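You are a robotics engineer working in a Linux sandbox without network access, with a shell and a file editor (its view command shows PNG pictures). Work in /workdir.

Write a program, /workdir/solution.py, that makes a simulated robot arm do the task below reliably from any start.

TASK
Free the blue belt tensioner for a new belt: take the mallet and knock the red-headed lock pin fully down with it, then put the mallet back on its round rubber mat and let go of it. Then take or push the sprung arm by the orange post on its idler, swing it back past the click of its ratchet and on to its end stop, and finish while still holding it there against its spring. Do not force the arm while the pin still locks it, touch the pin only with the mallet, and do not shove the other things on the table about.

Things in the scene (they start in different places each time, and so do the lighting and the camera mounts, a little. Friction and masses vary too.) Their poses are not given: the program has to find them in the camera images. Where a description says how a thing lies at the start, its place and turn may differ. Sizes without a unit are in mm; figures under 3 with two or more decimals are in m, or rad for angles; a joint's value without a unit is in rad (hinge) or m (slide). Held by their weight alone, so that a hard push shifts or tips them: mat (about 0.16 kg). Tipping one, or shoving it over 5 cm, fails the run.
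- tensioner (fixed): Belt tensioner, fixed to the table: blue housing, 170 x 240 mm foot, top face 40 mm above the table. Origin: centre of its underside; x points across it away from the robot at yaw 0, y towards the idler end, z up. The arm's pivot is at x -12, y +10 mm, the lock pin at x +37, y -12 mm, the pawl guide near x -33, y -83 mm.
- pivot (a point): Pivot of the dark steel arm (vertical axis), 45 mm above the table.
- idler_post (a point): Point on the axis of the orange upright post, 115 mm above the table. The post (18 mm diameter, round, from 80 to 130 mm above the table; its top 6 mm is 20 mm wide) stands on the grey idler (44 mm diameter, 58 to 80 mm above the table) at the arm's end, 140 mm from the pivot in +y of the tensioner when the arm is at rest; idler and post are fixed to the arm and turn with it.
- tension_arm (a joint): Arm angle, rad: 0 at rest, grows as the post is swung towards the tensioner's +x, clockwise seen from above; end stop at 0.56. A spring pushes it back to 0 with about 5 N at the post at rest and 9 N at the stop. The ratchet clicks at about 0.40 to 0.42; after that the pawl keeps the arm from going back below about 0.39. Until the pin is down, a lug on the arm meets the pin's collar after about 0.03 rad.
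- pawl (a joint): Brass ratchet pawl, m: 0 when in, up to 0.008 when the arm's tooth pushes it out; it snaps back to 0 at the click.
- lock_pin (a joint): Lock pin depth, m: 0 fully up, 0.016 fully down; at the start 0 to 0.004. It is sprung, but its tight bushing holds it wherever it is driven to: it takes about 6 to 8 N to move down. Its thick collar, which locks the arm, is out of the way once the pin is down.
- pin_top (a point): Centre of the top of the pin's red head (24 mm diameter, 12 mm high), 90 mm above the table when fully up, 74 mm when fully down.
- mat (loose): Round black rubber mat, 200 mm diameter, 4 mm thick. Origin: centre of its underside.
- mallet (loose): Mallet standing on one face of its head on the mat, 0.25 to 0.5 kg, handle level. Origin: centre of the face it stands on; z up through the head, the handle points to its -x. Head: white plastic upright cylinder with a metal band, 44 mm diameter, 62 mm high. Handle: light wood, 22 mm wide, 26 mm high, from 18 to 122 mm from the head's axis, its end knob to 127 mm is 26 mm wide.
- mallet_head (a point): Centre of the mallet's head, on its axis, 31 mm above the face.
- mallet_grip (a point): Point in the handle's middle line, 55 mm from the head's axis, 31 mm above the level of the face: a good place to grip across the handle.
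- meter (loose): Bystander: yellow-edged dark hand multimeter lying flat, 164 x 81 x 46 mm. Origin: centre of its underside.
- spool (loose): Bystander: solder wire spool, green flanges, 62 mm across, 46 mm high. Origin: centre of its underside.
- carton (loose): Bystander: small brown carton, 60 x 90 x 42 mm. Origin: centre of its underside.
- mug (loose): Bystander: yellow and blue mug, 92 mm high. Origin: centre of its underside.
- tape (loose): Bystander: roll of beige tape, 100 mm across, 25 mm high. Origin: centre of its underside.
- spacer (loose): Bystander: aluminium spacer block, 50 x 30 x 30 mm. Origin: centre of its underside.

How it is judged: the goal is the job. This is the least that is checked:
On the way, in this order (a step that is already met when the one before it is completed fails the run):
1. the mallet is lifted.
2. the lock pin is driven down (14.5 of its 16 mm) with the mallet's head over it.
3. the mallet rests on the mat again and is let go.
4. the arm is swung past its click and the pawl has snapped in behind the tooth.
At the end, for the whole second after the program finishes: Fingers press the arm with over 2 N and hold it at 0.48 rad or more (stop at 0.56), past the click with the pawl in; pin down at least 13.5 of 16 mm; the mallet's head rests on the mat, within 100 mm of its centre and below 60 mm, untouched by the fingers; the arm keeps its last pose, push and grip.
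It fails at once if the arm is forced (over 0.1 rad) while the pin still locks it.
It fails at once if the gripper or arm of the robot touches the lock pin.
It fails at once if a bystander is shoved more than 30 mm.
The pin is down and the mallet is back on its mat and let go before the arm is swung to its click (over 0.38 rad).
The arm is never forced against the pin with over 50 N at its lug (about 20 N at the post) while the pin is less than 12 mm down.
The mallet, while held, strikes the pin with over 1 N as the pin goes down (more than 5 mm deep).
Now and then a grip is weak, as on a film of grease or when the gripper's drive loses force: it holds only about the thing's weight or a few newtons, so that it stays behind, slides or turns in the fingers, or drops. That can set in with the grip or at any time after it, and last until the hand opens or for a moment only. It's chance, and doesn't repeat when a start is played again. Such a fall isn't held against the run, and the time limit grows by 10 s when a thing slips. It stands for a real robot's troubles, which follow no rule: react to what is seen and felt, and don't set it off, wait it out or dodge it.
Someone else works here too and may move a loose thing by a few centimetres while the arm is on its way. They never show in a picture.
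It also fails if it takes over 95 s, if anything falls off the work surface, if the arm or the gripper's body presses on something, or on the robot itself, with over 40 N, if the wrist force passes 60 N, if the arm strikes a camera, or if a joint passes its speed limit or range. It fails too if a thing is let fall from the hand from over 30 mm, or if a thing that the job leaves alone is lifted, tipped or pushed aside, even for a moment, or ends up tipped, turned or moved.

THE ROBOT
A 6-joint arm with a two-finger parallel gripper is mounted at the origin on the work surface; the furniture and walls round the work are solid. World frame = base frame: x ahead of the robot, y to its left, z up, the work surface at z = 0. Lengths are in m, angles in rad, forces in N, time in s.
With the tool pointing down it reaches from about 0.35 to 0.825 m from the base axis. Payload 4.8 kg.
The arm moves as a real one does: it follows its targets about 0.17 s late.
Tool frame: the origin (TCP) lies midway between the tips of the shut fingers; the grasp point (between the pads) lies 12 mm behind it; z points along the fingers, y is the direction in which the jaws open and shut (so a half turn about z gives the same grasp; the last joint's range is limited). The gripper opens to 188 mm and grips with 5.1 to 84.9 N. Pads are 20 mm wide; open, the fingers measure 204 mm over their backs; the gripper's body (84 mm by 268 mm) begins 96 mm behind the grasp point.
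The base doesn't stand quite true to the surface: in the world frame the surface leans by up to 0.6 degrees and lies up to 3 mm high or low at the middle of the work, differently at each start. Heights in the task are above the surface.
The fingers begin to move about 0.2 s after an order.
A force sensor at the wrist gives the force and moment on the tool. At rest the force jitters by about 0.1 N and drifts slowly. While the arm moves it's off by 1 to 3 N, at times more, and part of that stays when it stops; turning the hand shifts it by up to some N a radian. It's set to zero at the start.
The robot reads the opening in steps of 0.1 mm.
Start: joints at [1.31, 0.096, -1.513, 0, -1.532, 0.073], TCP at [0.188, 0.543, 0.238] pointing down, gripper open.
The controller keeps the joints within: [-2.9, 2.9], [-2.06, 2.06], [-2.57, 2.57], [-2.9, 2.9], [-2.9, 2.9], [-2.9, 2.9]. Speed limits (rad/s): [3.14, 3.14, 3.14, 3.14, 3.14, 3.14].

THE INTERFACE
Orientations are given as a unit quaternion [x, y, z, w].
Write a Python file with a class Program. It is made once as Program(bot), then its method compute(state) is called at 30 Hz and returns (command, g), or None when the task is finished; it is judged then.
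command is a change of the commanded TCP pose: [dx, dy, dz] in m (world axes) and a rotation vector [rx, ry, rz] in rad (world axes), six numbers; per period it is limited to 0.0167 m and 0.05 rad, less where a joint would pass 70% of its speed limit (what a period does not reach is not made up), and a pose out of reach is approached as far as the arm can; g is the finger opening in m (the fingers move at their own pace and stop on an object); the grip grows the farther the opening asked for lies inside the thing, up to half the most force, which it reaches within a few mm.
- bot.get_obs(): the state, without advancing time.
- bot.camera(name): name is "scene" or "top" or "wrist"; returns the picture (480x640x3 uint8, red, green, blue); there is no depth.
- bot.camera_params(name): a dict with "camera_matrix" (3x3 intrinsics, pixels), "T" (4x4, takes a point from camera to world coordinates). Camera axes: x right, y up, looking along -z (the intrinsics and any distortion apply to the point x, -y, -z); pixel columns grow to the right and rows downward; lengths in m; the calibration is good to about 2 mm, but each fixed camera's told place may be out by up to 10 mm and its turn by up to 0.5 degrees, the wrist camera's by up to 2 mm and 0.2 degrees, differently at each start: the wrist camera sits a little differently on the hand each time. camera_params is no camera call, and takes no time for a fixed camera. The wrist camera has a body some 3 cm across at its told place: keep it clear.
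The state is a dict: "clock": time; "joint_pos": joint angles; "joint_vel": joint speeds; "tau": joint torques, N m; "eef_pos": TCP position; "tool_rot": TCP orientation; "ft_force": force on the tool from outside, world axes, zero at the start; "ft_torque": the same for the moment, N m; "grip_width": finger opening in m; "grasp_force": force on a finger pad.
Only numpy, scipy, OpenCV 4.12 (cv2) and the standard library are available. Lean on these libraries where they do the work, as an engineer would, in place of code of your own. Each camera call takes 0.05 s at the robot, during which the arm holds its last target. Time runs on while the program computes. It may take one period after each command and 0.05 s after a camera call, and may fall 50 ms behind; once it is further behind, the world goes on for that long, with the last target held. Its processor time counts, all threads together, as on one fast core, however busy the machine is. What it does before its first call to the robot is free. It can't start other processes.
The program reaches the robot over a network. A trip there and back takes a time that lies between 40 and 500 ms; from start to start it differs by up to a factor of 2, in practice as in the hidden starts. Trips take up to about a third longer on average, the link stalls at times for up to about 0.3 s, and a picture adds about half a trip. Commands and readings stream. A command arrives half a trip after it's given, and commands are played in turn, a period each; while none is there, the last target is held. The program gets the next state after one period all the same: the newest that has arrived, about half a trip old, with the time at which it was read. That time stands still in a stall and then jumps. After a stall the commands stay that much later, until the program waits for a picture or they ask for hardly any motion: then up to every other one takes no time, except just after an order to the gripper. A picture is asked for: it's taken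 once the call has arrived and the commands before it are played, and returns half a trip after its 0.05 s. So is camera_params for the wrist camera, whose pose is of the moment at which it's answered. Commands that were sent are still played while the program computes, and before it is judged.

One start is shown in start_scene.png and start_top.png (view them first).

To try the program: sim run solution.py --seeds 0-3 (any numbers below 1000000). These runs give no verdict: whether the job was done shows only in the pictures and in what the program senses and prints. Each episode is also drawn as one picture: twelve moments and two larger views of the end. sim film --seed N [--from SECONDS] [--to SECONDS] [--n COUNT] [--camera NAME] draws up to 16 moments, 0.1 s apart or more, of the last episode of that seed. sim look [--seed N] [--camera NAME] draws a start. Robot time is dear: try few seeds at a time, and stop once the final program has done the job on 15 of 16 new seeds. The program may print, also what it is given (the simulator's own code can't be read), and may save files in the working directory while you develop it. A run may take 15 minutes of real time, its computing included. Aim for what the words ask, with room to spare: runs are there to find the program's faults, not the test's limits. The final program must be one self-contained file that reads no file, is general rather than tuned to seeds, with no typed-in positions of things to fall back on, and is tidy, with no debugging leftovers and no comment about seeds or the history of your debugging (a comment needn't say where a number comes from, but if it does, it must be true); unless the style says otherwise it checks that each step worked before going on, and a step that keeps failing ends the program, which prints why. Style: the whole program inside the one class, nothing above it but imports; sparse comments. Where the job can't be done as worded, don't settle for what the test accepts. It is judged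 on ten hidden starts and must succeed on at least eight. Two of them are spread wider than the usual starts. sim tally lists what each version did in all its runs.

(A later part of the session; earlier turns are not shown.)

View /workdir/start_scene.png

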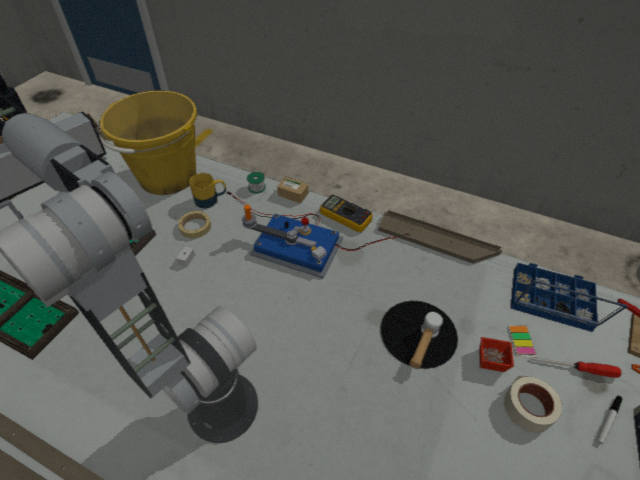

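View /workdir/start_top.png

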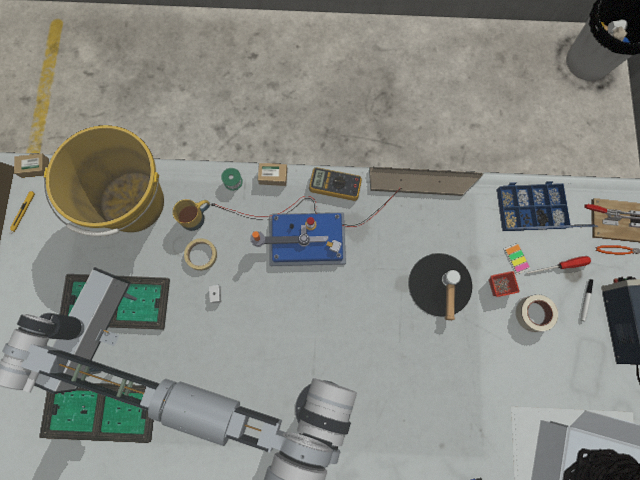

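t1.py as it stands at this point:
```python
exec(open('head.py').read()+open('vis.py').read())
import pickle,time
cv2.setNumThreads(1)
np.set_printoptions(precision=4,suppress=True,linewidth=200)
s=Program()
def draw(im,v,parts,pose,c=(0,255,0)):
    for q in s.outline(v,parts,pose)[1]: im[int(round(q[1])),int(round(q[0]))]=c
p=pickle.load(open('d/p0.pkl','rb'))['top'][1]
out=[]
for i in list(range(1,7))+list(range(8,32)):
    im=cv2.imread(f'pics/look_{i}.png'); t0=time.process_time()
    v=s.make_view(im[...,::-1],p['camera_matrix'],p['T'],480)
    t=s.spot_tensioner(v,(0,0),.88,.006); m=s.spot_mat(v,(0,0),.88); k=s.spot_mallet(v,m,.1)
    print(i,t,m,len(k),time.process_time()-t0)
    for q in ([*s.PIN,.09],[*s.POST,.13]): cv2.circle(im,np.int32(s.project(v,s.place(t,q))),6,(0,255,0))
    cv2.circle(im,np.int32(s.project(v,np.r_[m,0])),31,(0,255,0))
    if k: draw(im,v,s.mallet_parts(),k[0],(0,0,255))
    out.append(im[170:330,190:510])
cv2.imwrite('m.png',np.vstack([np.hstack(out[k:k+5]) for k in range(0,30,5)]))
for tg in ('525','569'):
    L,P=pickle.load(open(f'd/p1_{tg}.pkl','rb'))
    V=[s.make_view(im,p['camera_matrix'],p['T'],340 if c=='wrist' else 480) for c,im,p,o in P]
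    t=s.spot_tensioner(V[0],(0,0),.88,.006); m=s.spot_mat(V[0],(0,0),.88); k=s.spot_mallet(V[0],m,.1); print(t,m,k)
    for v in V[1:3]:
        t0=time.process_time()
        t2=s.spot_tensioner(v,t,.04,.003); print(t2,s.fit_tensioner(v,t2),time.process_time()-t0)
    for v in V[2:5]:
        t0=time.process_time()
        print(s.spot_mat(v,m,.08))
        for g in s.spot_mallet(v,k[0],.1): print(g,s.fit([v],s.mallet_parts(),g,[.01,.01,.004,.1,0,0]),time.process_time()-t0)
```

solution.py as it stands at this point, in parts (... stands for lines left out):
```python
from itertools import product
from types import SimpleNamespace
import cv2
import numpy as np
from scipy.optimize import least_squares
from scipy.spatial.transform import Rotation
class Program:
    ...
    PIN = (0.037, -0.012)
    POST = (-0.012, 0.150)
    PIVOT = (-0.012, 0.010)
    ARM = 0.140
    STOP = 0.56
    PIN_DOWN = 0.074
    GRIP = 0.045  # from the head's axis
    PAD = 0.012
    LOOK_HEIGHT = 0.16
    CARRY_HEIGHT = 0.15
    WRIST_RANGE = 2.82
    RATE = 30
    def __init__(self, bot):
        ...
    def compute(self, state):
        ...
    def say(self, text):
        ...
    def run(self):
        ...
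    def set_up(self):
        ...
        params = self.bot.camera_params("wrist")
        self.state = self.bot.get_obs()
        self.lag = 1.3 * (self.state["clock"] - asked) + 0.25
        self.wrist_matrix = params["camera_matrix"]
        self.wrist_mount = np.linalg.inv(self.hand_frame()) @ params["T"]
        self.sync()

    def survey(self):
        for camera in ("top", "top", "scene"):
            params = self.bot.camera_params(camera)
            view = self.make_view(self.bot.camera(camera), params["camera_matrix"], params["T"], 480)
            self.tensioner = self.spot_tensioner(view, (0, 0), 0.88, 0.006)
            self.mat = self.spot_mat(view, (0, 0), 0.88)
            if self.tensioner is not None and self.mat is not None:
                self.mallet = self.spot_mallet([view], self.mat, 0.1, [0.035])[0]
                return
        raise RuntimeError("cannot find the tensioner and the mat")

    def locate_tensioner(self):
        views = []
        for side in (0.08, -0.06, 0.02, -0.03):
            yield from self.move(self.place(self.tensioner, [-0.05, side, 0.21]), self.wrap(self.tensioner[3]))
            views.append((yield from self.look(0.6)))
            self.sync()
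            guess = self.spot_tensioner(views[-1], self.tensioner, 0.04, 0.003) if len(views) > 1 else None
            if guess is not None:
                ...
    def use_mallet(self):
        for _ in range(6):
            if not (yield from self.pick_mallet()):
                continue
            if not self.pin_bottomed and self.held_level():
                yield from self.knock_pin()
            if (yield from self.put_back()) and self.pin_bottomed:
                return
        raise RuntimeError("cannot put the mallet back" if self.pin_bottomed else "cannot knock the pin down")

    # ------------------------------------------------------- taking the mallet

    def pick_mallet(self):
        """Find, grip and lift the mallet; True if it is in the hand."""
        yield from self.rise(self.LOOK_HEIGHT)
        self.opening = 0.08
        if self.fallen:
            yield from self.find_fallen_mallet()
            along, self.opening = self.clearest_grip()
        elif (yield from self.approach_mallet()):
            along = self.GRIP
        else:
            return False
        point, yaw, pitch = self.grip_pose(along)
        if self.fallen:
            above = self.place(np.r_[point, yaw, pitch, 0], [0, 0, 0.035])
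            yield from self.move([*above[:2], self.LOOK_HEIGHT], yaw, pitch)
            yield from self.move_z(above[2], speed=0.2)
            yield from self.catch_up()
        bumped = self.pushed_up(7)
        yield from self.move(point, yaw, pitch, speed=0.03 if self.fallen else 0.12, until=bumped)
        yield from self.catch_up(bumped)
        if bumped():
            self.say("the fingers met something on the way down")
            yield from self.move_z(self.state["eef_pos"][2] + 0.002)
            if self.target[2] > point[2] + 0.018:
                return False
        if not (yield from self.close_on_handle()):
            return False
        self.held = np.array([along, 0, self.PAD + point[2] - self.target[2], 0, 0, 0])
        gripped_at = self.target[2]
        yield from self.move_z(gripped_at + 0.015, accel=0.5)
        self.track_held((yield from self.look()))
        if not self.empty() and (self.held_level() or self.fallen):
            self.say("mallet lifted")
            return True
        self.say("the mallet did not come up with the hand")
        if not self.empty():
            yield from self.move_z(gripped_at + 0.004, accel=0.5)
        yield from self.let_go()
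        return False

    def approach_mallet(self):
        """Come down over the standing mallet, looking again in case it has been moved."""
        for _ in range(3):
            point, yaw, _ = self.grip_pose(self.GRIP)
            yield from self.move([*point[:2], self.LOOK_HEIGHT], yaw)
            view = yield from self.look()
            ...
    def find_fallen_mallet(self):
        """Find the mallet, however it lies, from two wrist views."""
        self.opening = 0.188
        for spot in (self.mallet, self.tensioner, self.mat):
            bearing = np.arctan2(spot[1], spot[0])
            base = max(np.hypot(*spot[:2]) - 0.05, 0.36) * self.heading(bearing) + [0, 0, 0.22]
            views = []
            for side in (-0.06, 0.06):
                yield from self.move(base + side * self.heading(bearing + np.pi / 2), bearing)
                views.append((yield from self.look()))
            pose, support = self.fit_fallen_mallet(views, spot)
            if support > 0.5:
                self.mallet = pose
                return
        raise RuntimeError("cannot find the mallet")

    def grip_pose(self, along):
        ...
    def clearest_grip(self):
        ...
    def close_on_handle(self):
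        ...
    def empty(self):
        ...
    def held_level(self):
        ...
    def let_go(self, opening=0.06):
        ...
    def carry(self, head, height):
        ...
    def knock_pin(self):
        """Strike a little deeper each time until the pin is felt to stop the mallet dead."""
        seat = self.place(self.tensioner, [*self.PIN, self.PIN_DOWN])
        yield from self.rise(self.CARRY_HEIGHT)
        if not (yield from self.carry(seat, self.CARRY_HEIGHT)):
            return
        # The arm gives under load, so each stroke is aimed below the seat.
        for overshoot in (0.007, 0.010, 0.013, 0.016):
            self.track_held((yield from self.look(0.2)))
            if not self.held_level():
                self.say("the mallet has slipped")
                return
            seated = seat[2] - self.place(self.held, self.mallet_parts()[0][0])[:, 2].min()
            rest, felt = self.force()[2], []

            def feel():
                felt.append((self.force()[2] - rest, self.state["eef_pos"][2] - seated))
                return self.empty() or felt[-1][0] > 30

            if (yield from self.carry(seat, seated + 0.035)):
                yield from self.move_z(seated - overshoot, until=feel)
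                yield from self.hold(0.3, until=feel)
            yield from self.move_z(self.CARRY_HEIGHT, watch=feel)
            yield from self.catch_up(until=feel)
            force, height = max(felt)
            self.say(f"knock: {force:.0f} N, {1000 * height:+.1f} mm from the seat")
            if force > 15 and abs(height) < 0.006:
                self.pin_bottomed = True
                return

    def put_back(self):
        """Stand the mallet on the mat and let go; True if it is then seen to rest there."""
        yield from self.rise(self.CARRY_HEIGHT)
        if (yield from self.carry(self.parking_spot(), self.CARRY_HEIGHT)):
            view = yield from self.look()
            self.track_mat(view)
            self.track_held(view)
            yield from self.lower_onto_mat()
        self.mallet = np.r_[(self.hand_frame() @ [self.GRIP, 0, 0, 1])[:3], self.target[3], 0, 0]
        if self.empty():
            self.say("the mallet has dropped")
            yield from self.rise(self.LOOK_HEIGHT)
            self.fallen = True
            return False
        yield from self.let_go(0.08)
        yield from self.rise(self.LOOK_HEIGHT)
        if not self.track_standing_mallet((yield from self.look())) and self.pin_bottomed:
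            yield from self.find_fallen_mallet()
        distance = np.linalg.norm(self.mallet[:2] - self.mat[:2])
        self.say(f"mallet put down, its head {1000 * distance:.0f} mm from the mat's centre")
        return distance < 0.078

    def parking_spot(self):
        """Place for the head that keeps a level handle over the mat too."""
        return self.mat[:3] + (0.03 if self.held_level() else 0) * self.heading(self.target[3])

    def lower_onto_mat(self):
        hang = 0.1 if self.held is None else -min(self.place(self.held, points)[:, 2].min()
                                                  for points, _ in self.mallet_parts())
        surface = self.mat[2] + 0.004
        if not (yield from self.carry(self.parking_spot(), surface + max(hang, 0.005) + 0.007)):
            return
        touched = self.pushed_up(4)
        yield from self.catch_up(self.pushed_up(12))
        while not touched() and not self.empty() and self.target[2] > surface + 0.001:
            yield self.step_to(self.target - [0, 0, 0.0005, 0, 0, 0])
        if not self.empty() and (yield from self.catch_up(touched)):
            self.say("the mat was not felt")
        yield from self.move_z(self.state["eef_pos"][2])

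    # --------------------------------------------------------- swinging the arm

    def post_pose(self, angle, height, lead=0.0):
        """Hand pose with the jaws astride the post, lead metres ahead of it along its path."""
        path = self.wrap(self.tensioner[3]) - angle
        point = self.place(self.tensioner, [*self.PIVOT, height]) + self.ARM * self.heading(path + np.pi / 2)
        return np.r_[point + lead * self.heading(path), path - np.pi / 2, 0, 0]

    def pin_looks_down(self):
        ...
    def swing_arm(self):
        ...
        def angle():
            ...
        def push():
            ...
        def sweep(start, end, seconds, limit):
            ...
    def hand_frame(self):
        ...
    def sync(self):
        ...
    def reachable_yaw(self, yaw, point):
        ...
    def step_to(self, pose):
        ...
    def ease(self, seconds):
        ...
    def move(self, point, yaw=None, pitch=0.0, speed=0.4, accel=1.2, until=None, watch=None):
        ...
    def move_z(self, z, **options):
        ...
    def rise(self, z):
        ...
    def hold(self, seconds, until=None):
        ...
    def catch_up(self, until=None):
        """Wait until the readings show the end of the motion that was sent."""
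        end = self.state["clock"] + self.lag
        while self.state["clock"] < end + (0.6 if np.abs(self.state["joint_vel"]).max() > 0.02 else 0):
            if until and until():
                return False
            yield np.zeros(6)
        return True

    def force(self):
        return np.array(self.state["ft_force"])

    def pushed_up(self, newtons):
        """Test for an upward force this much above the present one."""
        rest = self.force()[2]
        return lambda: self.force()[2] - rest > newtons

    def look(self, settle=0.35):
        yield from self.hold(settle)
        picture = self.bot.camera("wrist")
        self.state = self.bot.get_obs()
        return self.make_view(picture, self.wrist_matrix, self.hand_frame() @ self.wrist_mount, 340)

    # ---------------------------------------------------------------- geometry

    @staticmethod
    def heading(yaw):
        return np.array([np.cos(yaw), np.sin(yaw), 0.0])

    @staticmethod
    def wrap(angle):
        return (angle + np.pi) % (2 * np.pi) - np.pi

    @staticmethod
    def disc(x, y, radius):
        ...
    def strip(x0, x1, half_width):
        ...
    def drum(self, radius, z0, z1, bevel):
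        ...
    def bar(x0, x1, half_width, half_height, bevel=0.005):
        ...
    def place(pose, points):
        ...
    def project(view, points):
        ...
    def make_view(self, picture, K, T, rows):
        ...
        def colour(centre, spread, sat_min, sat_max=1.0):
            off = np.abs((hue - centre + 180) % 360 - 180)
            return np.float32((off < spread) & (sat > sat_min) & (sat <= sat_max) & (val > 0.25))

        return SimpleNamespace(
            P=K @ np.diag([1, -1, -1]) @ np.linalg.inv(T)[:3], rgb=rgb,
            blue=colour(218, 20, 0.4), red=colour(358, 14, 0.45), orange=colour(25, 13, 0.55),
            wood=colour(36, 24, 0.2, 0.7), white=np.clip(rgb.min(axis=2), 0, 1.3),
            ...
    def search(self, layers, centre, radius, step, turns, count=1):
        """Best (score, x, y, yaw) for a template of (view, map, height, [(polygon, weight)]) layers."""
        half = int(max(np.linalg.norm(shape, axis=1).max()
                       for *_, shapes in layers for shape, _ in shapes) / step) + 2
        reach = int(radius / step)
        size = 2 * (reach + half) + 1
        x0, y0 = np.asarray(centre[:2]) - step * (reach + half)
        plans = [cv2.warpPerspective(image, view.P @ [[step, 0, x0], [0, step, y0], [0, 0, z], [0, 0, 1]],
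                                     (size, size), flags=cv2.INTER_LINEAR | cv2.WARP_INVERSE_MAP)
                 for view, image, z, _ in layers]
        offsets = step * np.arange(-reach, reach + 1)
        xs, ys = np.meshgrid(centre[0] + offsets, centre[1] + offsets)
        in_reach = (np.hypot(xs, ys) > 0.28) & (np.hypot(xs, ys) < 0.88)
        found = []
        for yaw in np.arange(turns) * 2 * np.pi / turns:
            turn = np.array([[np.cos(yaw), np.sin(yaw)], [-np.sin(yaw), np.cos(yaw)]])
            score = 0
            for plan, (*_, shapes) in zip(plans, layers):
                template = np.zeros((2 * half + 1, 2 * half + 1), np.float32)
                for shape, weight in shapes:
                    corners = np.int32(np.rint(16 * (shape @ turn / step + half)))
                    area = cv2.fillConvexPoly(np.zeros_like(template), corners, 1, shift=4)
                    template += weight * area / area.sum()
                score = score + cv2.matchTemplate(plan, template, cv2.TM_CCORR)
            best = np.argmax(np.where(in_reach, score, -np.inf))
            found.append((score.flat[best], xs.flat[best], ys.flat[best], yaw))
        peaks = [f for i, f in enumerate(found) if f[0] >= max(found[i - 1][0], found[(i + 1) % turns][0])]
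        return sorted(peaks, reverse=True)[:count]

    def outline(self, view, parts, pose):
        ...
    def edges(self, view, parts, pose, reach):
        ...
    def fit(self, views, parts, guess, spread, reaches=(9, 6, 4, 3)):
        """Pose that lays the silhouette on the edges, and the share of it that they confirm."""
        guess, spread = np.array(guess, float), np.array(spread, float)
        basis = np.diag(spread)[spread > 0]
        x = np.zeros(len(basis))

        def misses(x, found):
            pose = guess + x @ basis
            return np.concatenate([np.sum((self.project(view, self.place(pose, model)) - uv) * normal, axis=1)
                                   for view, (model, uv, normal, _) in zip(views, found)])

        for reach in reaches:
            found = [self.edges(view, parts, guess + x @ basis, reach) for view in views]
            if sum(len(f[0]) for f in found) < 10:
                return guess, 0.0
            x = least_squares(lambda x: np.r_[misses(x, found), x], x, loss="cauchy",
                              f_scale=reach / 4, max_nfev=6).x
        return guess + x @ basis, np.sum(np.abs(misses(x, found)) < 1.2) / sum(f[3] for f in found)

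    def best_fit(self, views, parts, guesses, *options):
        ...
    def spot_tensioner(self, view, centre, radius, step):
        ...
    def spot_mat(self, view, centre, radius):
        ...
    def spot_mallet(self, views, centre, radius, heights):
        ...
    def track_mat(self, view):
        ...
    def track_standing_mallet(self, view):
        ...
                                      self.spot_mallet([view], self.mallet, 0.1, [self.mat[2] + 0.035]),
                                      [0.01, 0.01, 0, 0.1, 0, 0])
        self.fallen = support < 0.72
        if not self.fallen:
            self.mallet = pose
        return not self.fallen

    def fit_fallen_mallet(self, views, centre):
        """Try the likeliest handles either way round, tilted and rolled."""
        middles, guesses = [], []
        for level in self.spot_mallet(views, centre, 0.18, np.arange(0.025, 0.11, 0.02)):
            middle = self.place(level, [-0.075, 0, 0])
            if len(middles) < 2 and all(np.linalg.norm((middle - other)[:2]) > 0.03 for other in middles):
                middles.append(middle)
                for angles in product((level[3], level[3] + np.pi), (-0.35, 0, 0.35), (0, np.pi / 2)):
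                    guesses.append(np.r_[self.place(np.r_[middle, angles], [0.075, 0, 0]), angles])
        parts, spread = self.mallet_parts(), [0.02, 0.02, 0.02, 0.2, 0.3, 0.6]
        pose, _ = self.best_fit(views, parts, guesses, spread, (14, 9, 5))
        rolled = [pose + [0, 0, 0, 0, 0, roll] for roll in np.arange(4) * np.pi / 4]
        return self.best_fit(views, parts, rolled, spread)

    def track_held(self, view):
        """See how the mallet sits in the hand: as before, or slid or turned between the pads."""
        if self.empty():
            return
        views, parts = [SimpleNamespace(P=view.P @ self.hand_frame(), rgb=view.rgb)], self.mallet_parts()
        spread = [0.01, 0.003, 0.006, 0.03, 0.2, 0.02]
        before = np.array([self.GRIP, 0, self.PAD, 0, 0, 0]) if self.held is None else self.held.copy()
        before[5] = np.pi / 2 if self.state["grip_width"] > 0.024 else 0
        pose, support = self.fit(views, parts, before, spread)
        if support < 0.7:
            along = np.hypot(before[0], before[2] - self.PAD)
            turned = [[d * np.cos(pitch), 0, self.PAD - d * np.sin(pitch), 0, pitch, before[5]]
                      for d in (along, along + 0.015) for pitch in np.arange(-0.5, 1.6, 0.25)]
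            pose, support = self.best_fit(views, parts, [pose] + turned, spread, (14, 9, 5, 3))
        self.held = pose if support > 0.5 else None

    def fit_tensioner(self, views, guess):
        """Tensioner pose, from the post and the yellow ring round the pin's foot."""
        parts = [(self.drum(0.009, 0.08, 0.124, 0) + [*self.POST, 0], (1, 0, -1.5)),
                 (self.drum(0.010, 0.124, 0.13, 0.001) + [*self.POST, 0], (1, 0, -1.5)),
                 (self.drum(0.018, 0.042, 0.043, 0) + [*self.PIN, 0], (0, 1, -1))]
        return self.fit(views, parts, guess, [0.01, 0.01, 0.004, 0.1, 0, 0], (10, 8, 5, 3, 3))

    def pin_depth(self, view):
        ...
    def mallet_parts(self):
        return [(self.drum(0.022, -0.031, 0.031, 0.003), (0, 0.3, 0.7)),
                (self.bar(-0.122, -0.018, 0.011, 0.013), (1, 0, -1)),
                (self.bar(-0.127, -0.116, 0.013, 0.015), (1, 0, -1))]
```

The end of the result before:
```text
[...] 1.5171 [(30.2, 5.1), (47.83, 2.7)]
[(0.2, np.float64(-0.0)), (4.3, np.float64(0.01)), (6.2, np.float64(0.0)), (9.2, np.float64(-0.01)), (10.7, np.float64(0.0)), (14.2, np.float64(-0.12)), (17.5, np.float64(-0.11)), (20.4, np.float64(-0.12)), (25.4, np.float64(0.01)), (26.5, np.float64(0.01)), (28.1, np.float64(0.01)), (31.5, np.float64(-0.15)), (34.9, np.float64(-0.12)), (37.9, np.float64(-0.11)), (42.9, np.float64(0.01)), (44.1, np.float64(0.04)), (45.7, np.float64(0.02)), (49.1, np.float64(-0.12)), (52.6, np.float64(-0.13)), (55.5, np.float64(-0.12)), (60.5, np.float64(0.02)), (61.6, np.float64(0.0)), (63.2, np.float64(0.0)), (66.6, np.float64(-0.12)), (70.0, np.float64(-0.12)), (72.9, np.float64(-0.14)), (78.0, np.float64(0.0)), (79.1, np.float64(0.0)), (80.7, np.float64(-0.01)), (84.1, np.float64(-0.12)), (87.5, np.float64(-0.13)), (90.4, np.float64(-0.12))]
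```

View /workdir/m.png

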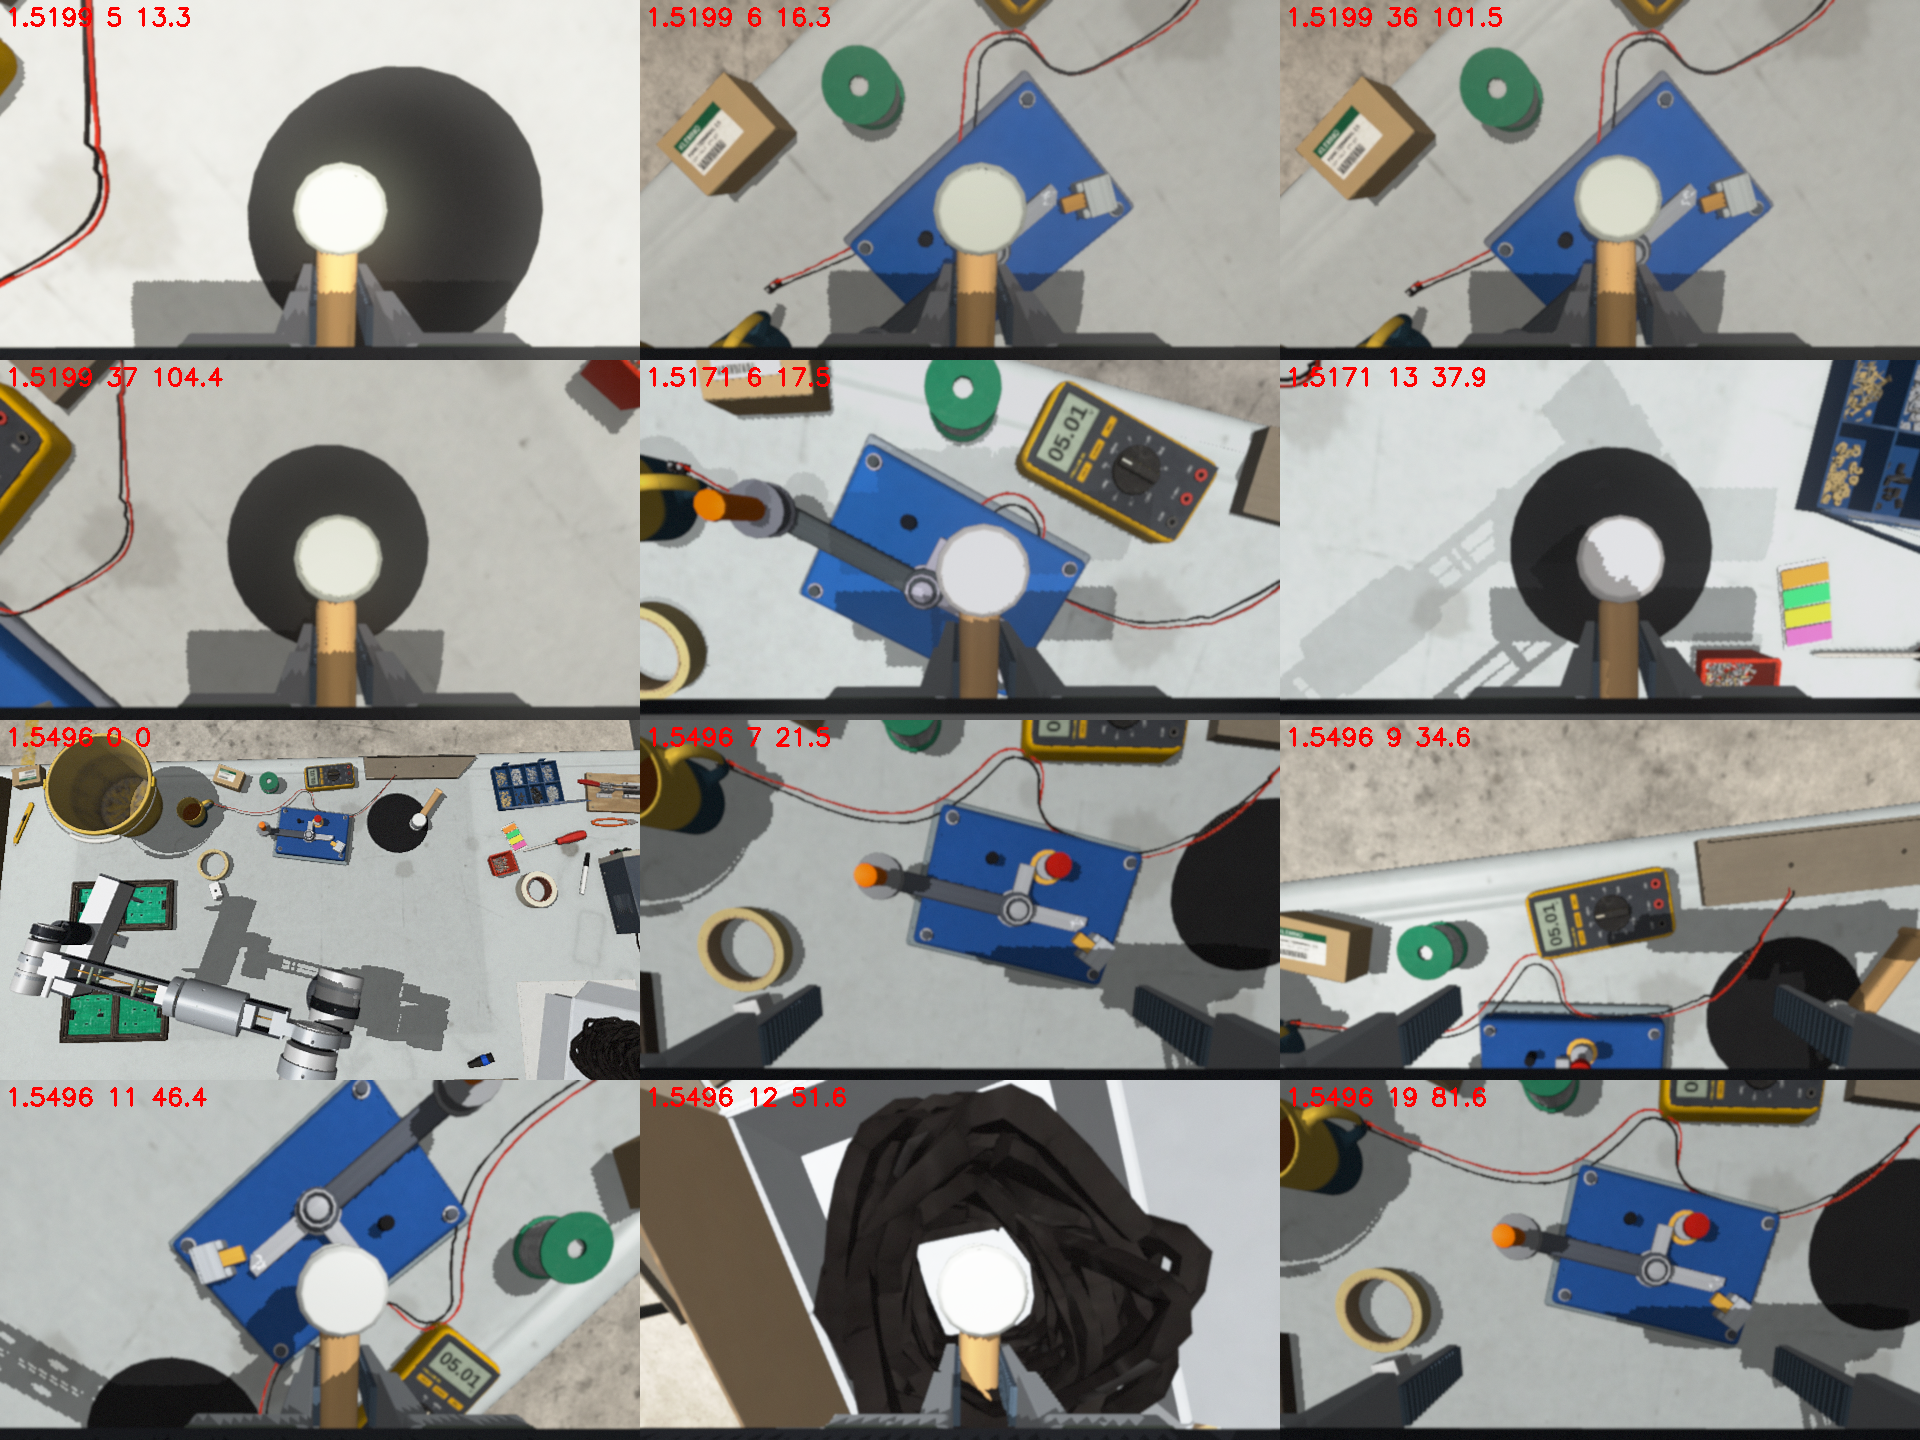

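```bash
cd /workdir; cat > ed.py <<'E'
def sub(old,new,f='solution.py'):
    s=open(f).read(); assert s.count(old)==1,(s.count(old),old); open(f,'w').write(s.replace(old,new))
def method(name,new,f='solution.py'):
    import re
    s=open(f).read(); a=s.index('    def %s('%name); m=re.compile(r'\n\n    (def |@|# ---)').search(s,a); b=m.start()+1 if m else len(s)
    open(f,'w').write(s[:a]+new.lstrip('\n')+s[b:])
E
rm head.py job.py mot.py vis.py; python3 - <<'E'
from ed import *
sub('''            best = np.argmax(np.where(in_reach, score, -np.inf))
            found.append((score.flat[best], xs.flat[best], ys.flat[best], yaw))
        peaks = [f for i, f in enumerate(found) if f[0] >= max(found[i - 1][0], found[(i + 1) % turns][0])]
        return sorted(peaks, reverse=True)[:count]
''','''            score[~in_reach] = -np.inf
            for _ in range(count):
                row, column = np.unravel_index(np.argmax(score), score.shape)
                found.append((score[row, column], xs[row, column], ys[row, column], yaw))
                cv2.circle(score, (int(column), int(row)), half // 2, -np.inf, -1)
        peaks = []
        for score, x, y, yaw in sorted(found, reverse=True):
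            if len(peaks) < count and all(np.hypot(x - p[1], y - p[2]) > 0.04 or abs(self.wrap(yaw - p[3])) > 0.5
                                          for p in peaks):
                peaks.append((score, x, y, yaw))
        return peaks
''')
method('survey','''
    def survey(self):
        """Rough places from a fixed camera; the mat is the dark disc that has the mallet on it."""
        for camera in ("top", "top", "scene"):
            params = self.bot.camera_params(camera)
            view = self.make_view(self.bot.camera(camera), params["camera_matrix"], params["T"], 480)
            self.tensioner = self.spot_tensioner(view, (0, 0), 0.88, 0.006)
            for mat in self.spot_mats(view, (0, 0), 0.88):
                mallet = self.spot_mallet([view], mat, 0.09, [0.035])[0]
                if self.tensioner is not None and self.shows_handle(view, mallet):
                    self.mat, self.mallet = mat, mallet
                    return
        raise RuntimeError("cannot find the tensioner, the mat and the mallet")
''')
method('spot_mat','''
    def spot_mats(self, view, centre, radius):
        layers = [(view, view.dark, 0.004, [(self.disc(0, 0, 0.098), 3), (self.disc(0, 0, 0.12), -3)])]
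        peaks = self.search(layers, centre, radius, 0.004, 1, 4)
        return [np.array([x, y, 0, 0, 0, 0]) for score, x, y, _ in peaks if score > 0.1]
''')
method('track_mat','''
    def shows_handle(self, view, pose):
        """Whether there is wood along the handle's line, and none beside it."""
        shares = []
        for side in (0, -0.028, 0.028):
            line = self.place(np.r_[pose[:5], 0], np.linspace([-0.115, side, 0.004], [-0.04, side, 0.004], 16))
            pixels = np.float32(self.project(view, line))[None]
            shares.append(cv2.remap(view.wood, pixels, None, cv2.INTER_LINEAR).mean())
        return shares[0] > 0.6 and max(shares[1:]) < 0.5

    def track_mat(self, view):
        rim = [(self.drum(0.1, 0, 0.004, 0), (-1, 0, 0))]
        for guess in self.spot_mats(view, self.mat, 0.08)[:1]:
            pose, support = self.fit([view], rim, guess, [0.02, 0.02, 0.004, 0, 0, 0])
            if support > 0.45:
                self.mat = pose
''')
sub('(0, 0.3, 0.7)','(1, 0, 0)')
sub('''            if support > 0.5:
                self.mallet = pose''','''            if support > 0.55 and any(self.shows_handle(view, pose) for view in views):
                self.mallet = pose''')
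method('track_held','''
    def track_held(self, view):
        """See how the mallet sits in the hand: as before, or slid or turned between the pads."""
        if self.empty():
            return
        views = [SimpleNamespace(P=view.P @ self.hand_frame(), rgb=view.rgb)]
        before = [self.GRIP, 0, self.PAD, 0, 0, 0] if self.held is None else self.held
        head = [np.hypot(before[0], before[2] - self.PAD), 0, 0]
        about_pads = [(points + head, weights) for points, weights in self.mallet_parts()]
        roll = np.pi / 2 if self.state["grip_width"] > 0.024 else 0
        spread = [0.004, 0.003, 0.001, 0.03, 0.2, 0]
        pose, support = self.fit(views, about_pads, [0, 0, self.PAD, 0, before[4], roll], spread)
        if support < 0.75:
            turned = [[slide * np.cos(pitch), 0, self.PAD - slide * np.sin(pitch), 0, pitch, roll]
                      for slide in (0, 0.015) for pitch in np.arange(-0.5, 1.6, 0.25)]
            pose, support = self.best_fit(views, about_pads, [pose] + turned, spread, (14, 9, 5, 3))
        self.held = np.r_[self.place(pose, head), pose[3:]] if support > 0.5 else None
''')
method('lower_onto_mat','''
    def lower_onto_mat(self):
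        """Lower until the mat is felt, tilting the hand against any turn of the mallet in it."""
        pitch, hang = 0.0, 0.08
        if self.held is not None:
            pitch = np.clip(-self.held[4], -0.45, 0.45)
            points = self.place(self.held, np.vstack([points for points, _ in self.mallet_parts()]))
            hang = max(-Rotation.from_euler("y", pitch).apply(points)[:, 2].min(), 0.006)
        surface = self.mat[2] + 0.004
        touched = self.pushed_up(4)
        if (yield from self.carry(self.parking_spot(), surface + hang + 0.012, pitch)):
            yield from self.move_z(surface + hang - 0.001, accel=0.25)
            yield from self.catch_up()
            while not touched() and not self.empty() and self.target[2] > surface + 0.001:
                yield self.step_to(self.target - [0, 0, 0.0003, 0, 0, 0])
            yield from self.move_z(self.state["eef_pos"][2])
''')
method('carry','''
    def carry(self, head, height, pitch=0.0):
        """Bring the mallet's head over a point; False if the mallet is lost on the way."""
        offset = np.array([0.03, 0, 0]) if self.held is None else self.held[:3]
        yaw = self.target[3]
        for _ in range(3):
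            point = self.place(np.r_[head[:3], yaw, pitch, 0], -offset)
            yaw = self.reachable_yaw(self.target[3], point)
        return (yield from self.move([*point[:2], height], yaw, pitch, until=self.empty))
''')
method('look','''
    def look(self, settle=0.35):
        yield from self.hold(settle)
        picture = self.bot.camera("wrist")
        self.state = self.bot.get_obs()
        T = self.hand_frame()
        turn = Rotation.from_matrix(T[:3, :3]).inv() * Rotation.from_euler("ZYX", self.target[3:])
        if self.at_rest() and (np.linalg.norm(T[:3, 3] - self.target[:3]) > 0.004 or turn.magnitude() > 0.02):
            self.sync()
        # The gripper's body fills the rows from 340 down.
        return self.make_view(picture, self.wrist_matrix, T @ self.wrist_mount, 340)
''')
sub('''(0.6 if np.abs(self.state["joint_vel"]).max() > 0.02 else 0)''','(0 if self.at_rest() else 0.6)')
sub('''    def force(self):''','''    def at_rest(self):
        return np.abs(self.state["joint_vel"]).max() < 0.02

    def force(self):''')
E
cat > t3.py <<'E'
from solution import *
import pickle,time,glob
np.set_printoptions(precision=4,suppress=True,linewidth=200)
class B:
    def get_obs(s): return dict(grip_width=.1)
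    def camera_params(s,c): s.n+=1; return s.p
    def camera(s,c): return s.im
b=B(); s=Program(b)
D=pickle.load(open('d/p0.pkl','rb'))
T=[(cv2.imread(f'pics/look_{i}.png')[...,::-1],D['top'][1]) for i in list(range(1,7))+list(range(8,32))]+[D['top'],D['scene']]
for f in glob.glob('d/r*'):
    L,P=pickle.load(open(f,'rb')); T.append((P[0][0],dict(camera_matrix=P[0][1],T=P[0][2])))
for b.im,b.p in T:
    b.n=0; s.survey(); print(b.n,s.tensioner[:2],s.mat[:2],s.mallet[:2]-s.mat[:2])
for f in glob.glob('d/r*'):
    L,P=pickle.load(open(f,'rb')); print(f)
    for im,K,Tc,rows,st in P[:22]+P[35:]:
        if .015<st['grip_width']<.03:
            s.state=st; s.held=None; s.track_held(s.make_view(im,K,Tc,rows)); print('  %.1f'%st['clock'],s.held)
L,P=pickle.load(open('d/r1.5496.pkl','rb'))
for i,c in ((5,(-.05,-.77)),(7,(.5,.05)),(9,(.7,-.08)),(15,(-.15,-.75)),(19,(.5,.05))):
    V=[s.make_view(*p[:4]) for p in P[i-1:i+1]]; p,su=s.fit_fallen_mallet(V,c); print(p,su,[s.shows_handle(v,p) for v in V])
E
python3 t3.py
```

```text
1 [0.552 0.198] [ 0.468 -0.208] [0.04 0.02]
1 [0.522 0.06 ] [ 0.564 -0.208] [-0.004 -0.06 ]
1 [ 0.558 -0.03 ] [ 0.56 -0.32] [-0.044  0.012]
1 [0.552 0.15 ] [ 0.496 -0.372] [0.032 0.02 ]
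1 [0.516 0.21 ] [ 0.484 -0.36 ] [-0.02   0.008]
1 [0.57  0.138] [ 0.556 -0.172] [ 0.036 -0.008]
1 [0.474 0.156] [ 0.456 -0.192] [0.044 0.008]
1 [0.456 0.12 ] [ 0.54  -0.284] [0.016 0.028]
1 [0.48  0.126] [ 0.472 -0.212] [0.02  0.028]
1 [0.522 0.12 ] [ 0.464 -0.308] [-0.02  -0.024]
1 [0.54  0.072] [ 0.404 -0.168] [ 0.044 -0.024]
1 [0.528 0.228] [ 0.52  -0.248] [-0.008 -0.044]
1 [0.564 0.006] [ 0.476 -0.276] [ 0.044 -0.04 ]
1 [0.552 0.036] [ 0.496 -0.404] [ 0.028 -0.024]
1 [0.558 0.216] [ 0.536 -0.348] [-0.044 -0.004]
1 [0.546 0.138] [ 0.532 -0.26 ] [-0.008  0.044]
1 [0.498 0.102] [ 0.468 -0.2  ] [ 0.028 -0.008]
1 [0.486 0.186] [ 0.52  -0.244] [ 0.04  -0.008]
1 [0.48  0.084] [ 0.516 -0.336] [ 0.02  -0.016]
1 [ 0.552 -0.024] [ 0.456 -0.328] [ 0.02  -0.036]
1 [0.474 0.036] [ 0.424 -0.292] [ 0.004 -0.004]
1 [0.498 0.132] [ 0.512 -0.264] [-0.032  0.04 ]
1 [0.546 0.15 ] [ 0.54  -0.216] [0.004 0.06 ]
1 [0.552 0.024] [ 0.436 -0.348] [-0.02  -0.008]
1 [ 0.522 -0.078] [ 0.592 -0.34 ] [ 0.004 -0.02 ]
1 [ 0.552 -0.03 ] [ 0.54  -0.284] [0.012 0.028]
1 [0.522 0.114] [ 0.568 -0.208] [0.016 0.056]
1 [0.51  0.078] [ 0.416 -0.252] [ 0.028 -0.048]
1 [0.486 0.024] [ 0.504 -0.292] [-0.012  0.008]
1 [0.48  0.156] [ 0.496 -0.344] [ 0.04  -0.024]
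1 [0.522 0.09 ] [ 0.512 -0.184] [ 0.012 -0.044]
1 [0.516 0.084] [0.516 0.524] [-0.088 -0.04 ]
1 [0.522 0.09 ] [ 0.512 -0.184] [ 0.012 -0.044]
1 [ 0.534 -0.048] [ 0.544 -0.336] [-0.04   0.016]
1 [0.51  0.186] [ 0.424 -0.216] [0.04 0.02]
1 [0.51  0.048] [ 0.544 -0.224] [-0.004 -0.06 ]
1 [0.552 0.132] [ 0.468 -0.388] [0.032 0.02 ]
d/r1.5280.pkl
  14.1 [ 0.0455 -0.0002  0.0132  0.011   0.0012  0.    ]
  15.7 [ 0.0455 -0.0002  0.0127  0.0103  0.0031  0.    ]
  18.0 [ 0.0456 -0.0002  0.0122  0.0112  0.0027  0.    ]
  20.3 [ 0.0456 -0.0002  0.0122  0.0115  0.0024  0.    ]
  22.5 [ 0.0456 -0.0002  0.0121  0.0116  0.0028  0.    ]
  24.8 [ 0.0456 -0.0002  0.0121  0.0114  0.0023  0.    ]
  27.3 [ 0.0456 -0.0002  0.0123  0.0114  0.0016  0.    ]
  29.6 [ 0.0456 -0.0002  0.0122  0.0116  0.0013  0.    ]
  32.0 [ 0.0456 -0.0002  0.0122  0.0115  0.0022  0.    ]
  34.3 [ 0.0456 -0.0002  0.0122  0.0116  0.0022  0.    ]
  36.6 [ 0.0456 -0.0002  0.0121  0.0115  0.002   0.    ]
  39.0 [ 0.0456 -0.0004  0.0126  0.0075 -0.0054  0.    ]
  41.0 [ 0.0464 -0.0004  0.013   0.0073 -0.0269  0.    ]
d/r1.5395.pkl
  12.2 [ 0.0454 -0.0001  0.0123 -0.001  -0.0066  0.    ]
  14.6 [ 0.0453 -0.0001  0.0122 -0.0001 -0.0055  0.    ]
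  18.8 [ 0.0454 -0.0001  0.0123 -0.0001 -0.0059  0.    ]
d/r1.5199.pkl
  13.3 [ 0.045   0.001   0.0111 -0.0044  0.0063  0.    ]
  16.3 [ 0.045   0.001   0.0105 -0.0052  0.0053  0.    ]
  18.8 [ 0.045   0.001   0.0111 -0.0057  0.0056  0.    ]
  30.2 [ 0.0455  0.0009  0.0116 -0.0063  0.0018  0.    ]
  33.3 [ 0.0454  0.0009  0.0109 -0.0075  0.0046  0.    ]
  35.9 [ 0.0455  0.0009  0.0116 -0.0075  0.0022  0.    ]
  47.2 [0.0445 0.0014 0.0083 0.0047 0.0851 0.    ]
  50.4 [0.0448 0.0015 0.0079 0.004  0.0754 0.    ]
  52.9 [0.0449 0.0015 0.0084 0.0041 0.0722 0.    ]
  98.4 [ 0.045   0.0011  0.0124 -0.0026  0.0035  0.    ]
  101.5 [ 0.0495  0.0015 -0.0002  0.0103 -0.0172  0.    ]
  104.4 [ 0.0439  0.0014 -0.      0.0043  0.202   0.    ]
d/r1.5496.pkl
  43.8 [ 0.0448 -0.0003  0.01    0.0046 -0.0234  0.    ]
  46.4 [ 0.045  -0.0003  0.0054  0.009  -0.0084  0.    ]
  51.6 [ 0.0321 -0.0014 -0.0052 -0.0107  0.4068  0.    ]
d/r1.5171.pkl
  14.2 [ 0.0444 -0.0001  0.0118  0.0022  0.0077  0.    ]
  17.5 [ 0.0443 -0.0006  0.0104 -0.0047  0.0032  0.    ]
  20.4 [ 0.0444 -0.0002  0.0118  0.0003  0.0071  0.    ]
  31.5 [ 0.045  -0.      0.012   0.004   0.0055  0.    ]
  34.9 [ 0.0449 -0.0005  0.0104 -0.0024  0.0023  0.    ]
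  37.9 [ 0.0433  0.0001 -0.0006  0.0057  0.2168  0.    ]
  49.1 [0.0451 0.     0.0127 0.0048 0.0038 0.    ]
  52.6 [ 0.045  -0.0004  0.0112 -0.0011 -0.0016  0.    ]
  55.5 [ 0.0451 -0.      0.0126  0.0035  0.0026  0.    ]
[-0.0659 -0.7089  0.0792  5.0575 -0.4391  0.327 ] 0.37362637362637363 [np.False_, np.False_]
[ 0.6817 -0.2436  0.0554  4.5479 -0.3487  0.8   ] 0.5504587155963303 [np.True_, np.False_]
[ 0.527  -0.2847  0.0325  2.5114  0.0114  0.0867] 0.6973684210526315 [np.True_, np.True_]
[-0.2271 -0.5863  0.0819  5.7941 -0.2067  0.4571] 0.5733333333333334 [np.False_, np.False_]
[ 0.6917 -0.2509  0.031   4.6356 -0.1358  0.9912] 0.5514018691588785 [np.True_, np.False_]
```

```bash
cd /workdir; python3 - <<'E'
from ed import *
sub('''        """Rough places from a fixed camera; the mat is the dark disc that has the mallet on it."""
        for camera in ("top", "top", "scene"):
            params = self.bot.camera_params(camera)
            view = self.make_view(self.bot.camera(camera),''','''        """Rough places from the top camera; the mat is the dark disc that has the mallet on it."""
        params = self.bot.camera_params("top")
        for _ in range(3):
            view = self.make_view(self.bot.camera("top"),''')
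sub('''            x = least_squares(lambda x: np.r_[misses(x, found), x], x, loss="cauchy",
                              f_scale=reach / 4, max_nfev=6).x
''','''            weights = 0.5 / np.hypot(1, misses(x, found) / (reach / 4))
            x = least_squares(lambda x: np.r_[weights * misses(x, found), x], x, max_nfev=4).x
''') if 0 else None
sub('''        for reach in reaches:
''','''        def residuals(x, found, scale):
            miss = misses(x, found) / scale
            return np.r_[0.5 * scale * np.sign(miss) * np.sqrt(np.log1p(miss ** 2)), x]

        for reach in reaches:
''')
sub('''            x = least_squares(lambda x: np.r_[misses(x, found), x], x, loss="cauchy",
                              f_scale=reach / 4, max_nfev=6).x
''','''            x = least_squares(residuals, x, args=(found, reach / 4), max_nfev=8).x
''')
sub('colour(36, 24, 0.2, 0.7)','colour(36, 24, 0.27, 0.7)')
sub('any(self.shows_handle','all(self.shows_handle')
sub('''            yield from self.find_fallen_mallet()
            along, self.opening = self.clearest_grip()
''','''            yield from self.find_fallen_mallet()
            along, self.opening = self.clearest_grip()
''')
method('pick_mallet','''
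    def pick_mallet(self):
        """Find, grip and lift the mallet; True if it is in the hand."""
        yield from self.rise(self.LOOK_HEIGHT)
        along = yield from (self.approach_fallen_mallet() if self.fallen else self.approach_standing_mallet())
        if along is None:
            return False
        point, yaw, pitch = self.grip_pose(along)
        bumped = self.pushed_up(7)
        yield from self.move(point, yaw, pitch, speed=0.035 if self.fallen else 0.12, until=bumped)
        yield from self.catch_up(bumped)
        if bumped():
            self.say("the fingers met something on the way down")
            yield from self.move_z(self.state["eef_pos"][2] + 0.002)
            if self.target[2] > point[2] + 0.018:
                return False
        if not (yield from self.close_on_handle()):
            return False
        self.held = np.array([along, 0, self.PAD, 0, 0, 0])
        gripped_at = self.target[2]
        yield from self.move_z(gripped_at + 0.015, accel=0.5)
        self.track_held((yield from self.look()))
        if self.held_level() or (self.fallen and not self.empty()):
            self.say("mallet lifted")
            return True
        self.say("the mallet did not come up with the hand")
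        if not self.empty():
            yield from self.move_z(gripped_at + 0.004, accel=0.5)
        yield from self.let_go(0.046 if self.fallen else 0.08)
        return False
''')
method('approach_mallet','''
    def approach_standing_mallet(self):
        """Come down over the handle, looking again in case it has been moved; returns where to grip it."""
        self.opening = 0.08
        for _ in range(3):
            point, yaw, _ = self.grip_pose(self.GRIP)
            yield from self.move([*point[:2], self.LOOK_HEIGHT], yaw)
            view = yield from self.look()
            self.track_mat(view)
            if not self.track_standing_mallet(view):
                break
            point, yaw, _ = self.grip_pose(self.GRIP)
            yield from self.move(point + [0, 0, 0.06], yaw)
            if self.confirm_mallet((yield from self.look())):
                return self.GRIP
        self.fallen = True
        return None

    def approach_fallen_mallet(self):
        yield from self.find_fallen_mallet()
        along, self.opening = self.clearest_grip()
        point, yaw, pitch = self.grip_pose(along)
        above = self.place(np.r_[point, yaw, pitch, 0], [0, 0, 0.035])
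        yield from self.move([*above[:2], self.LOOK_HEIGHT], yaw, pitch)
        if not self.confirm_mallet((yield from self.look())):
            return None
        bumped = self.pushed_up(8)
        if (yield from self.move_z(above[2], speed=0.12, until=bumped)) and (yield from self.catch_up(bumped)):
            return along
        return None
''')
sub('''    def fit_fallen_mallet(''','''    def confirm_mallet(self, view):
        pose, support = self.fit([view], self.mallet_parts(), self.mallet, [0.01, 0.01, 0, 0.1, 0, 0])
        if support < (0.45 if self.fallen else 0.65):
            self.say("the mallet is not where it was")
            return False
        self.mallet = pose
        return True

    def fit_fallen_mallet(''')
E
sed -i "s/,D\['scene'\]//" t3.py; python3 t3.py | awk 'NR<=36{printf "%s|",$0;next}1' | tail -50
```

```text
1 [0.552 0.198] [ 0.468 -0.208] [0.04 0.02]|1 [0.522 0.06 ] [ 0.564 -0.208] [-0.004 -0.06 ]|1 [ 0.558 -0.03 ] [ 0.56 -0.32] [-0.044  0.012]|1 [0.552 0.15 ] [ 0.496 -0.372] [0.032 0.02 ]|1 [0.516 0.21 ] [ 0.484 -0.36 ] [-0.02   0.008]|1 [0.57  0.138] [ 0.556 -0.172] [ 0.036 -0.008]|1 [0.474 0.156] [ 0.456 -0.192] [0.044 0.008]|1 [0.456 0.12 ] [ 0.54  -0.284] [0.016 0.028]|1 [0.48  0.126] [ 0.472 -0.212] [0.02  0.024]|1 [0.522 0.12 ] [ 0.464 -0.308] [-0.02  -0.024]|1 [0.54  0.072] [ 0.404 -0.168] [ 0.052 -0.028]|1 [0.528 0.228] [ 0.52  -0.248] [-0.008 -0.044]|1 [0.564 0.006] [ 0.476 -0.276] [ 0.044 -0.04 ]|1 [0.552 0.036] [ 0.496 -0.404] [ 0.028 -0.024]|1 [0.558 0.216] [ 0.536 -0.348] [-0.044 -0.004]|1 [0.546 0.138] [ 0.532 -0.26 ] [-0.008  0.044]|1 [0.498 0.102] [ 0.468 -0.2  ] [ 0.028 -0.008]|1 [0.486 0.186] [ 0.52  -0.244] [ 0.04  -0.008]|1 [0.48  0.084] [ 0.516 -0.336] [ 0.02  -0.016]|1 [ 0.552 -0.024] [ 0.456 -0.328] [ 0.02  -0.036]|1 [0.474 0.036] [ 0.424 -0.292] [ 0.008 -0.004]|1 [0.498 0.132] [ 0.512 -0.264] [-0.032  0.04 ]|1 [0.546 0.15 ] [ 0.54  -0.216] [0.004 0.06 ]|1 [0.552 0.024] [ 0.436 -0.348] [-0.024 -0.008]|1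 [ 0.522 -0.078] [ 0.592 -0.34 ] [ 0.004 -0.02 ]|1 [ 0.552 -0.03 ] [ 0.54  -0.284] [0.012 0.028]|1 [0.522 0.114] [ 0.568 -0.208] [0.016 0.056]|1 [0.51  0.078] [ 0.416 -0.252] [ 0.028 -0.048]|1 [0.486 0.024] [ 0.504 -0.292] [-0.012  0.008]|1 [0.48  0.156] [ 0.496 -0.344] [ 0.04  -0.024]|1 [0.522 0.09 ] [ 0.512 -0.184] [ 0.012 -0.044]|1 [0.522 0.09 ] [ 0.512 -0.184] [ 0.012 -0.044]|1 [ 0.534 -0.048] [ 0.544 -0.336] [-0.04  0.02]|1 [0.51  0.186] [ 0.424 -0.216] [0.04 0.02]|1 [0.51  0.048] [ 0.544 -0.224] [-0.004 -0.06 ]|1 [0.552 0.132] [ 0.468 -0.388] [0.032 0.02 ]|d/r1.5280.pkl
  14.1 [ 0.0456 -0.0003  0.0127  0.0105 -0.0044  0.    ]
  15.7 [ 0.0456 -0.0003  0.0125  0.0101 -0.0004  0.    ]
  18.0 [ 0.0456 -0.0002  0.0121  0.0108  0.0017  0.    ]
  20.3 [ 0.0456 -0.0002  0.0121  0.0113  0.0025  0.    ]
  22.5 [ 0.0456 -0.0002  0.012   0.0112  0.0032  0.    ]
  24.8 [ 0.0456 -0.0002  0.0121  0.011   0.0031  0.    ]
  27.3 [ 0.0456 -0.0002  0.0121  0.0111  0.0024  0.    ]
  29.6 [ 0.0456 -0.0002  0.0121  0.0113  0.0031  0.    ]
  32.0 [ 0.0456 -0.0002  0.0121  0.0116  0.0018  0.    ]
  34.3 [ 0.0456 -0.0002  0.0121  0.0111  0.003   0.    ]
  36.6 [ 0.0456 -0.0002  0.0121  0.0115  0.0027  0.    ]
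  39.0 [ 0.0456 -0.0005  0.0125  0.0071 -0.0059  0.    ]
  41.0 [ 0.0446 -0.0007  0.0104  0.0006  0.039   0.    ]
d/r1.5395.pkl
  12.2 [ 0.0453 -0.0001  0.0123 -0.001  -0.0066  0.    ]
  14.6 [ 0.0453 -0.0001  0.0123  0.0003 -0.006   0.    ]
  18.8 [ 0.0454 -0.0001  0.0123 -0.0001 -0.0043  0.    ]
d/r1.5199.pkl
  13.3 [ 0.0448  0.001   0.0111 -0.0046  0.015   0.    ]
  16.3 [ 0.0447  0.001   0.0109 -0.006   0.0169  0.    ]
  18.8 [ 0.0449  0.001   0.0112 -0.0052  0.0092  0.    ]
  30.2 [ 0.0454  0.0009  0.0116 -0.0064  0.0075  0.    ]
  33.3 [ 0.0454  0.0009  0.0114 -0.0081  0.0065  0.    ]
  35.9 [ 0.0455  0.0009  0.0117 -0.0076  0.004   0.    ]
  47.2 [0.0446 0.0014 0.0083 0.0047 0.0837 0.    ]
  50.4 [0.0447 0.0014 0.0083 0.0031 0.0772 0.    ]
  52.9 [0.0448 0.0015 0.0085 0.0038 0.0753 0.    ]
  98.4 [ 0.045   0.0011  0.0122 -0.0023  0.0029  0.    ]
  101.5 [0.0434 0.0015 0.0006 0.0021 0.229  0.    ]
  104.4 [0.0433 0.0015 0.0009 0.0024 0.2337 0.    ]
d/r1.5496.pkl
  43.8 [ 0.0448 -0.0002  0.0115  0.0058 -0.017   0.    ]
  46.4 [ 0.0421 -0.0001  0.0063  0.0087  0.1172  0.    ]
  51.6 [ 0.0539  0.0004  0.0208  0.0171 -0.2029  0.    ]
d/r1.5171.pkl
  14.2 [ 0.0443 -0.0001  0.0118  0.0021  0.0074  0.    ]
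  17.5 [ 0.0443 -0.0003  0.0113 -0.0024  0.007   0.    ]
  20.4 [ 0.0444 -0.0002  0.0118  0.0005  0.0071  0.    ]
  31.5 [ 0.045  -0.      0.0118  0.0039  0.0058  0.    ]
  34.9 [ 0.0449 -0.0003  0.0113 -0.0004  0.0068  0.    ]
  37.9 [0.0431 0.0002 0.0008 0.0056 0.2256 0.    ]
  49.1 [ 0.0451 -0.      0.0125  0.0044  0.0008  0.    ]
  52.6 [ 0.045  -0.0003  0.0116 -0.0008  0.0029  0.    ]
  55.5 [ 0.0451 -0.      0.0123  0.0033  0.0023  0.    ]
[-0.0653 -0.7104  0.0801  5.3973 -0.4169  0.2039] 0.3695652173913043 [np.False_, np.False_]
[ 0.4659  0.3738 -0.001   7.1692  0.3198  3.549 ] 0.24864864864864866 [np.True_, np.True_]
[ 0.527  -0.2846  0.0329  2.5133  0.011   0.0912] 0.6973684210526315 [np.True_, np.True_]
[-0.2264 -0.5846  0.0773  5.7717 -0.3899  0.4687] 0.5833333333333334 [np.False_, np.False_]
[ 0.468   0.3847 -0.0223  7.2172  0.4939  3.7193] 0.2823529411764706 [np.True_, np.True_]
```

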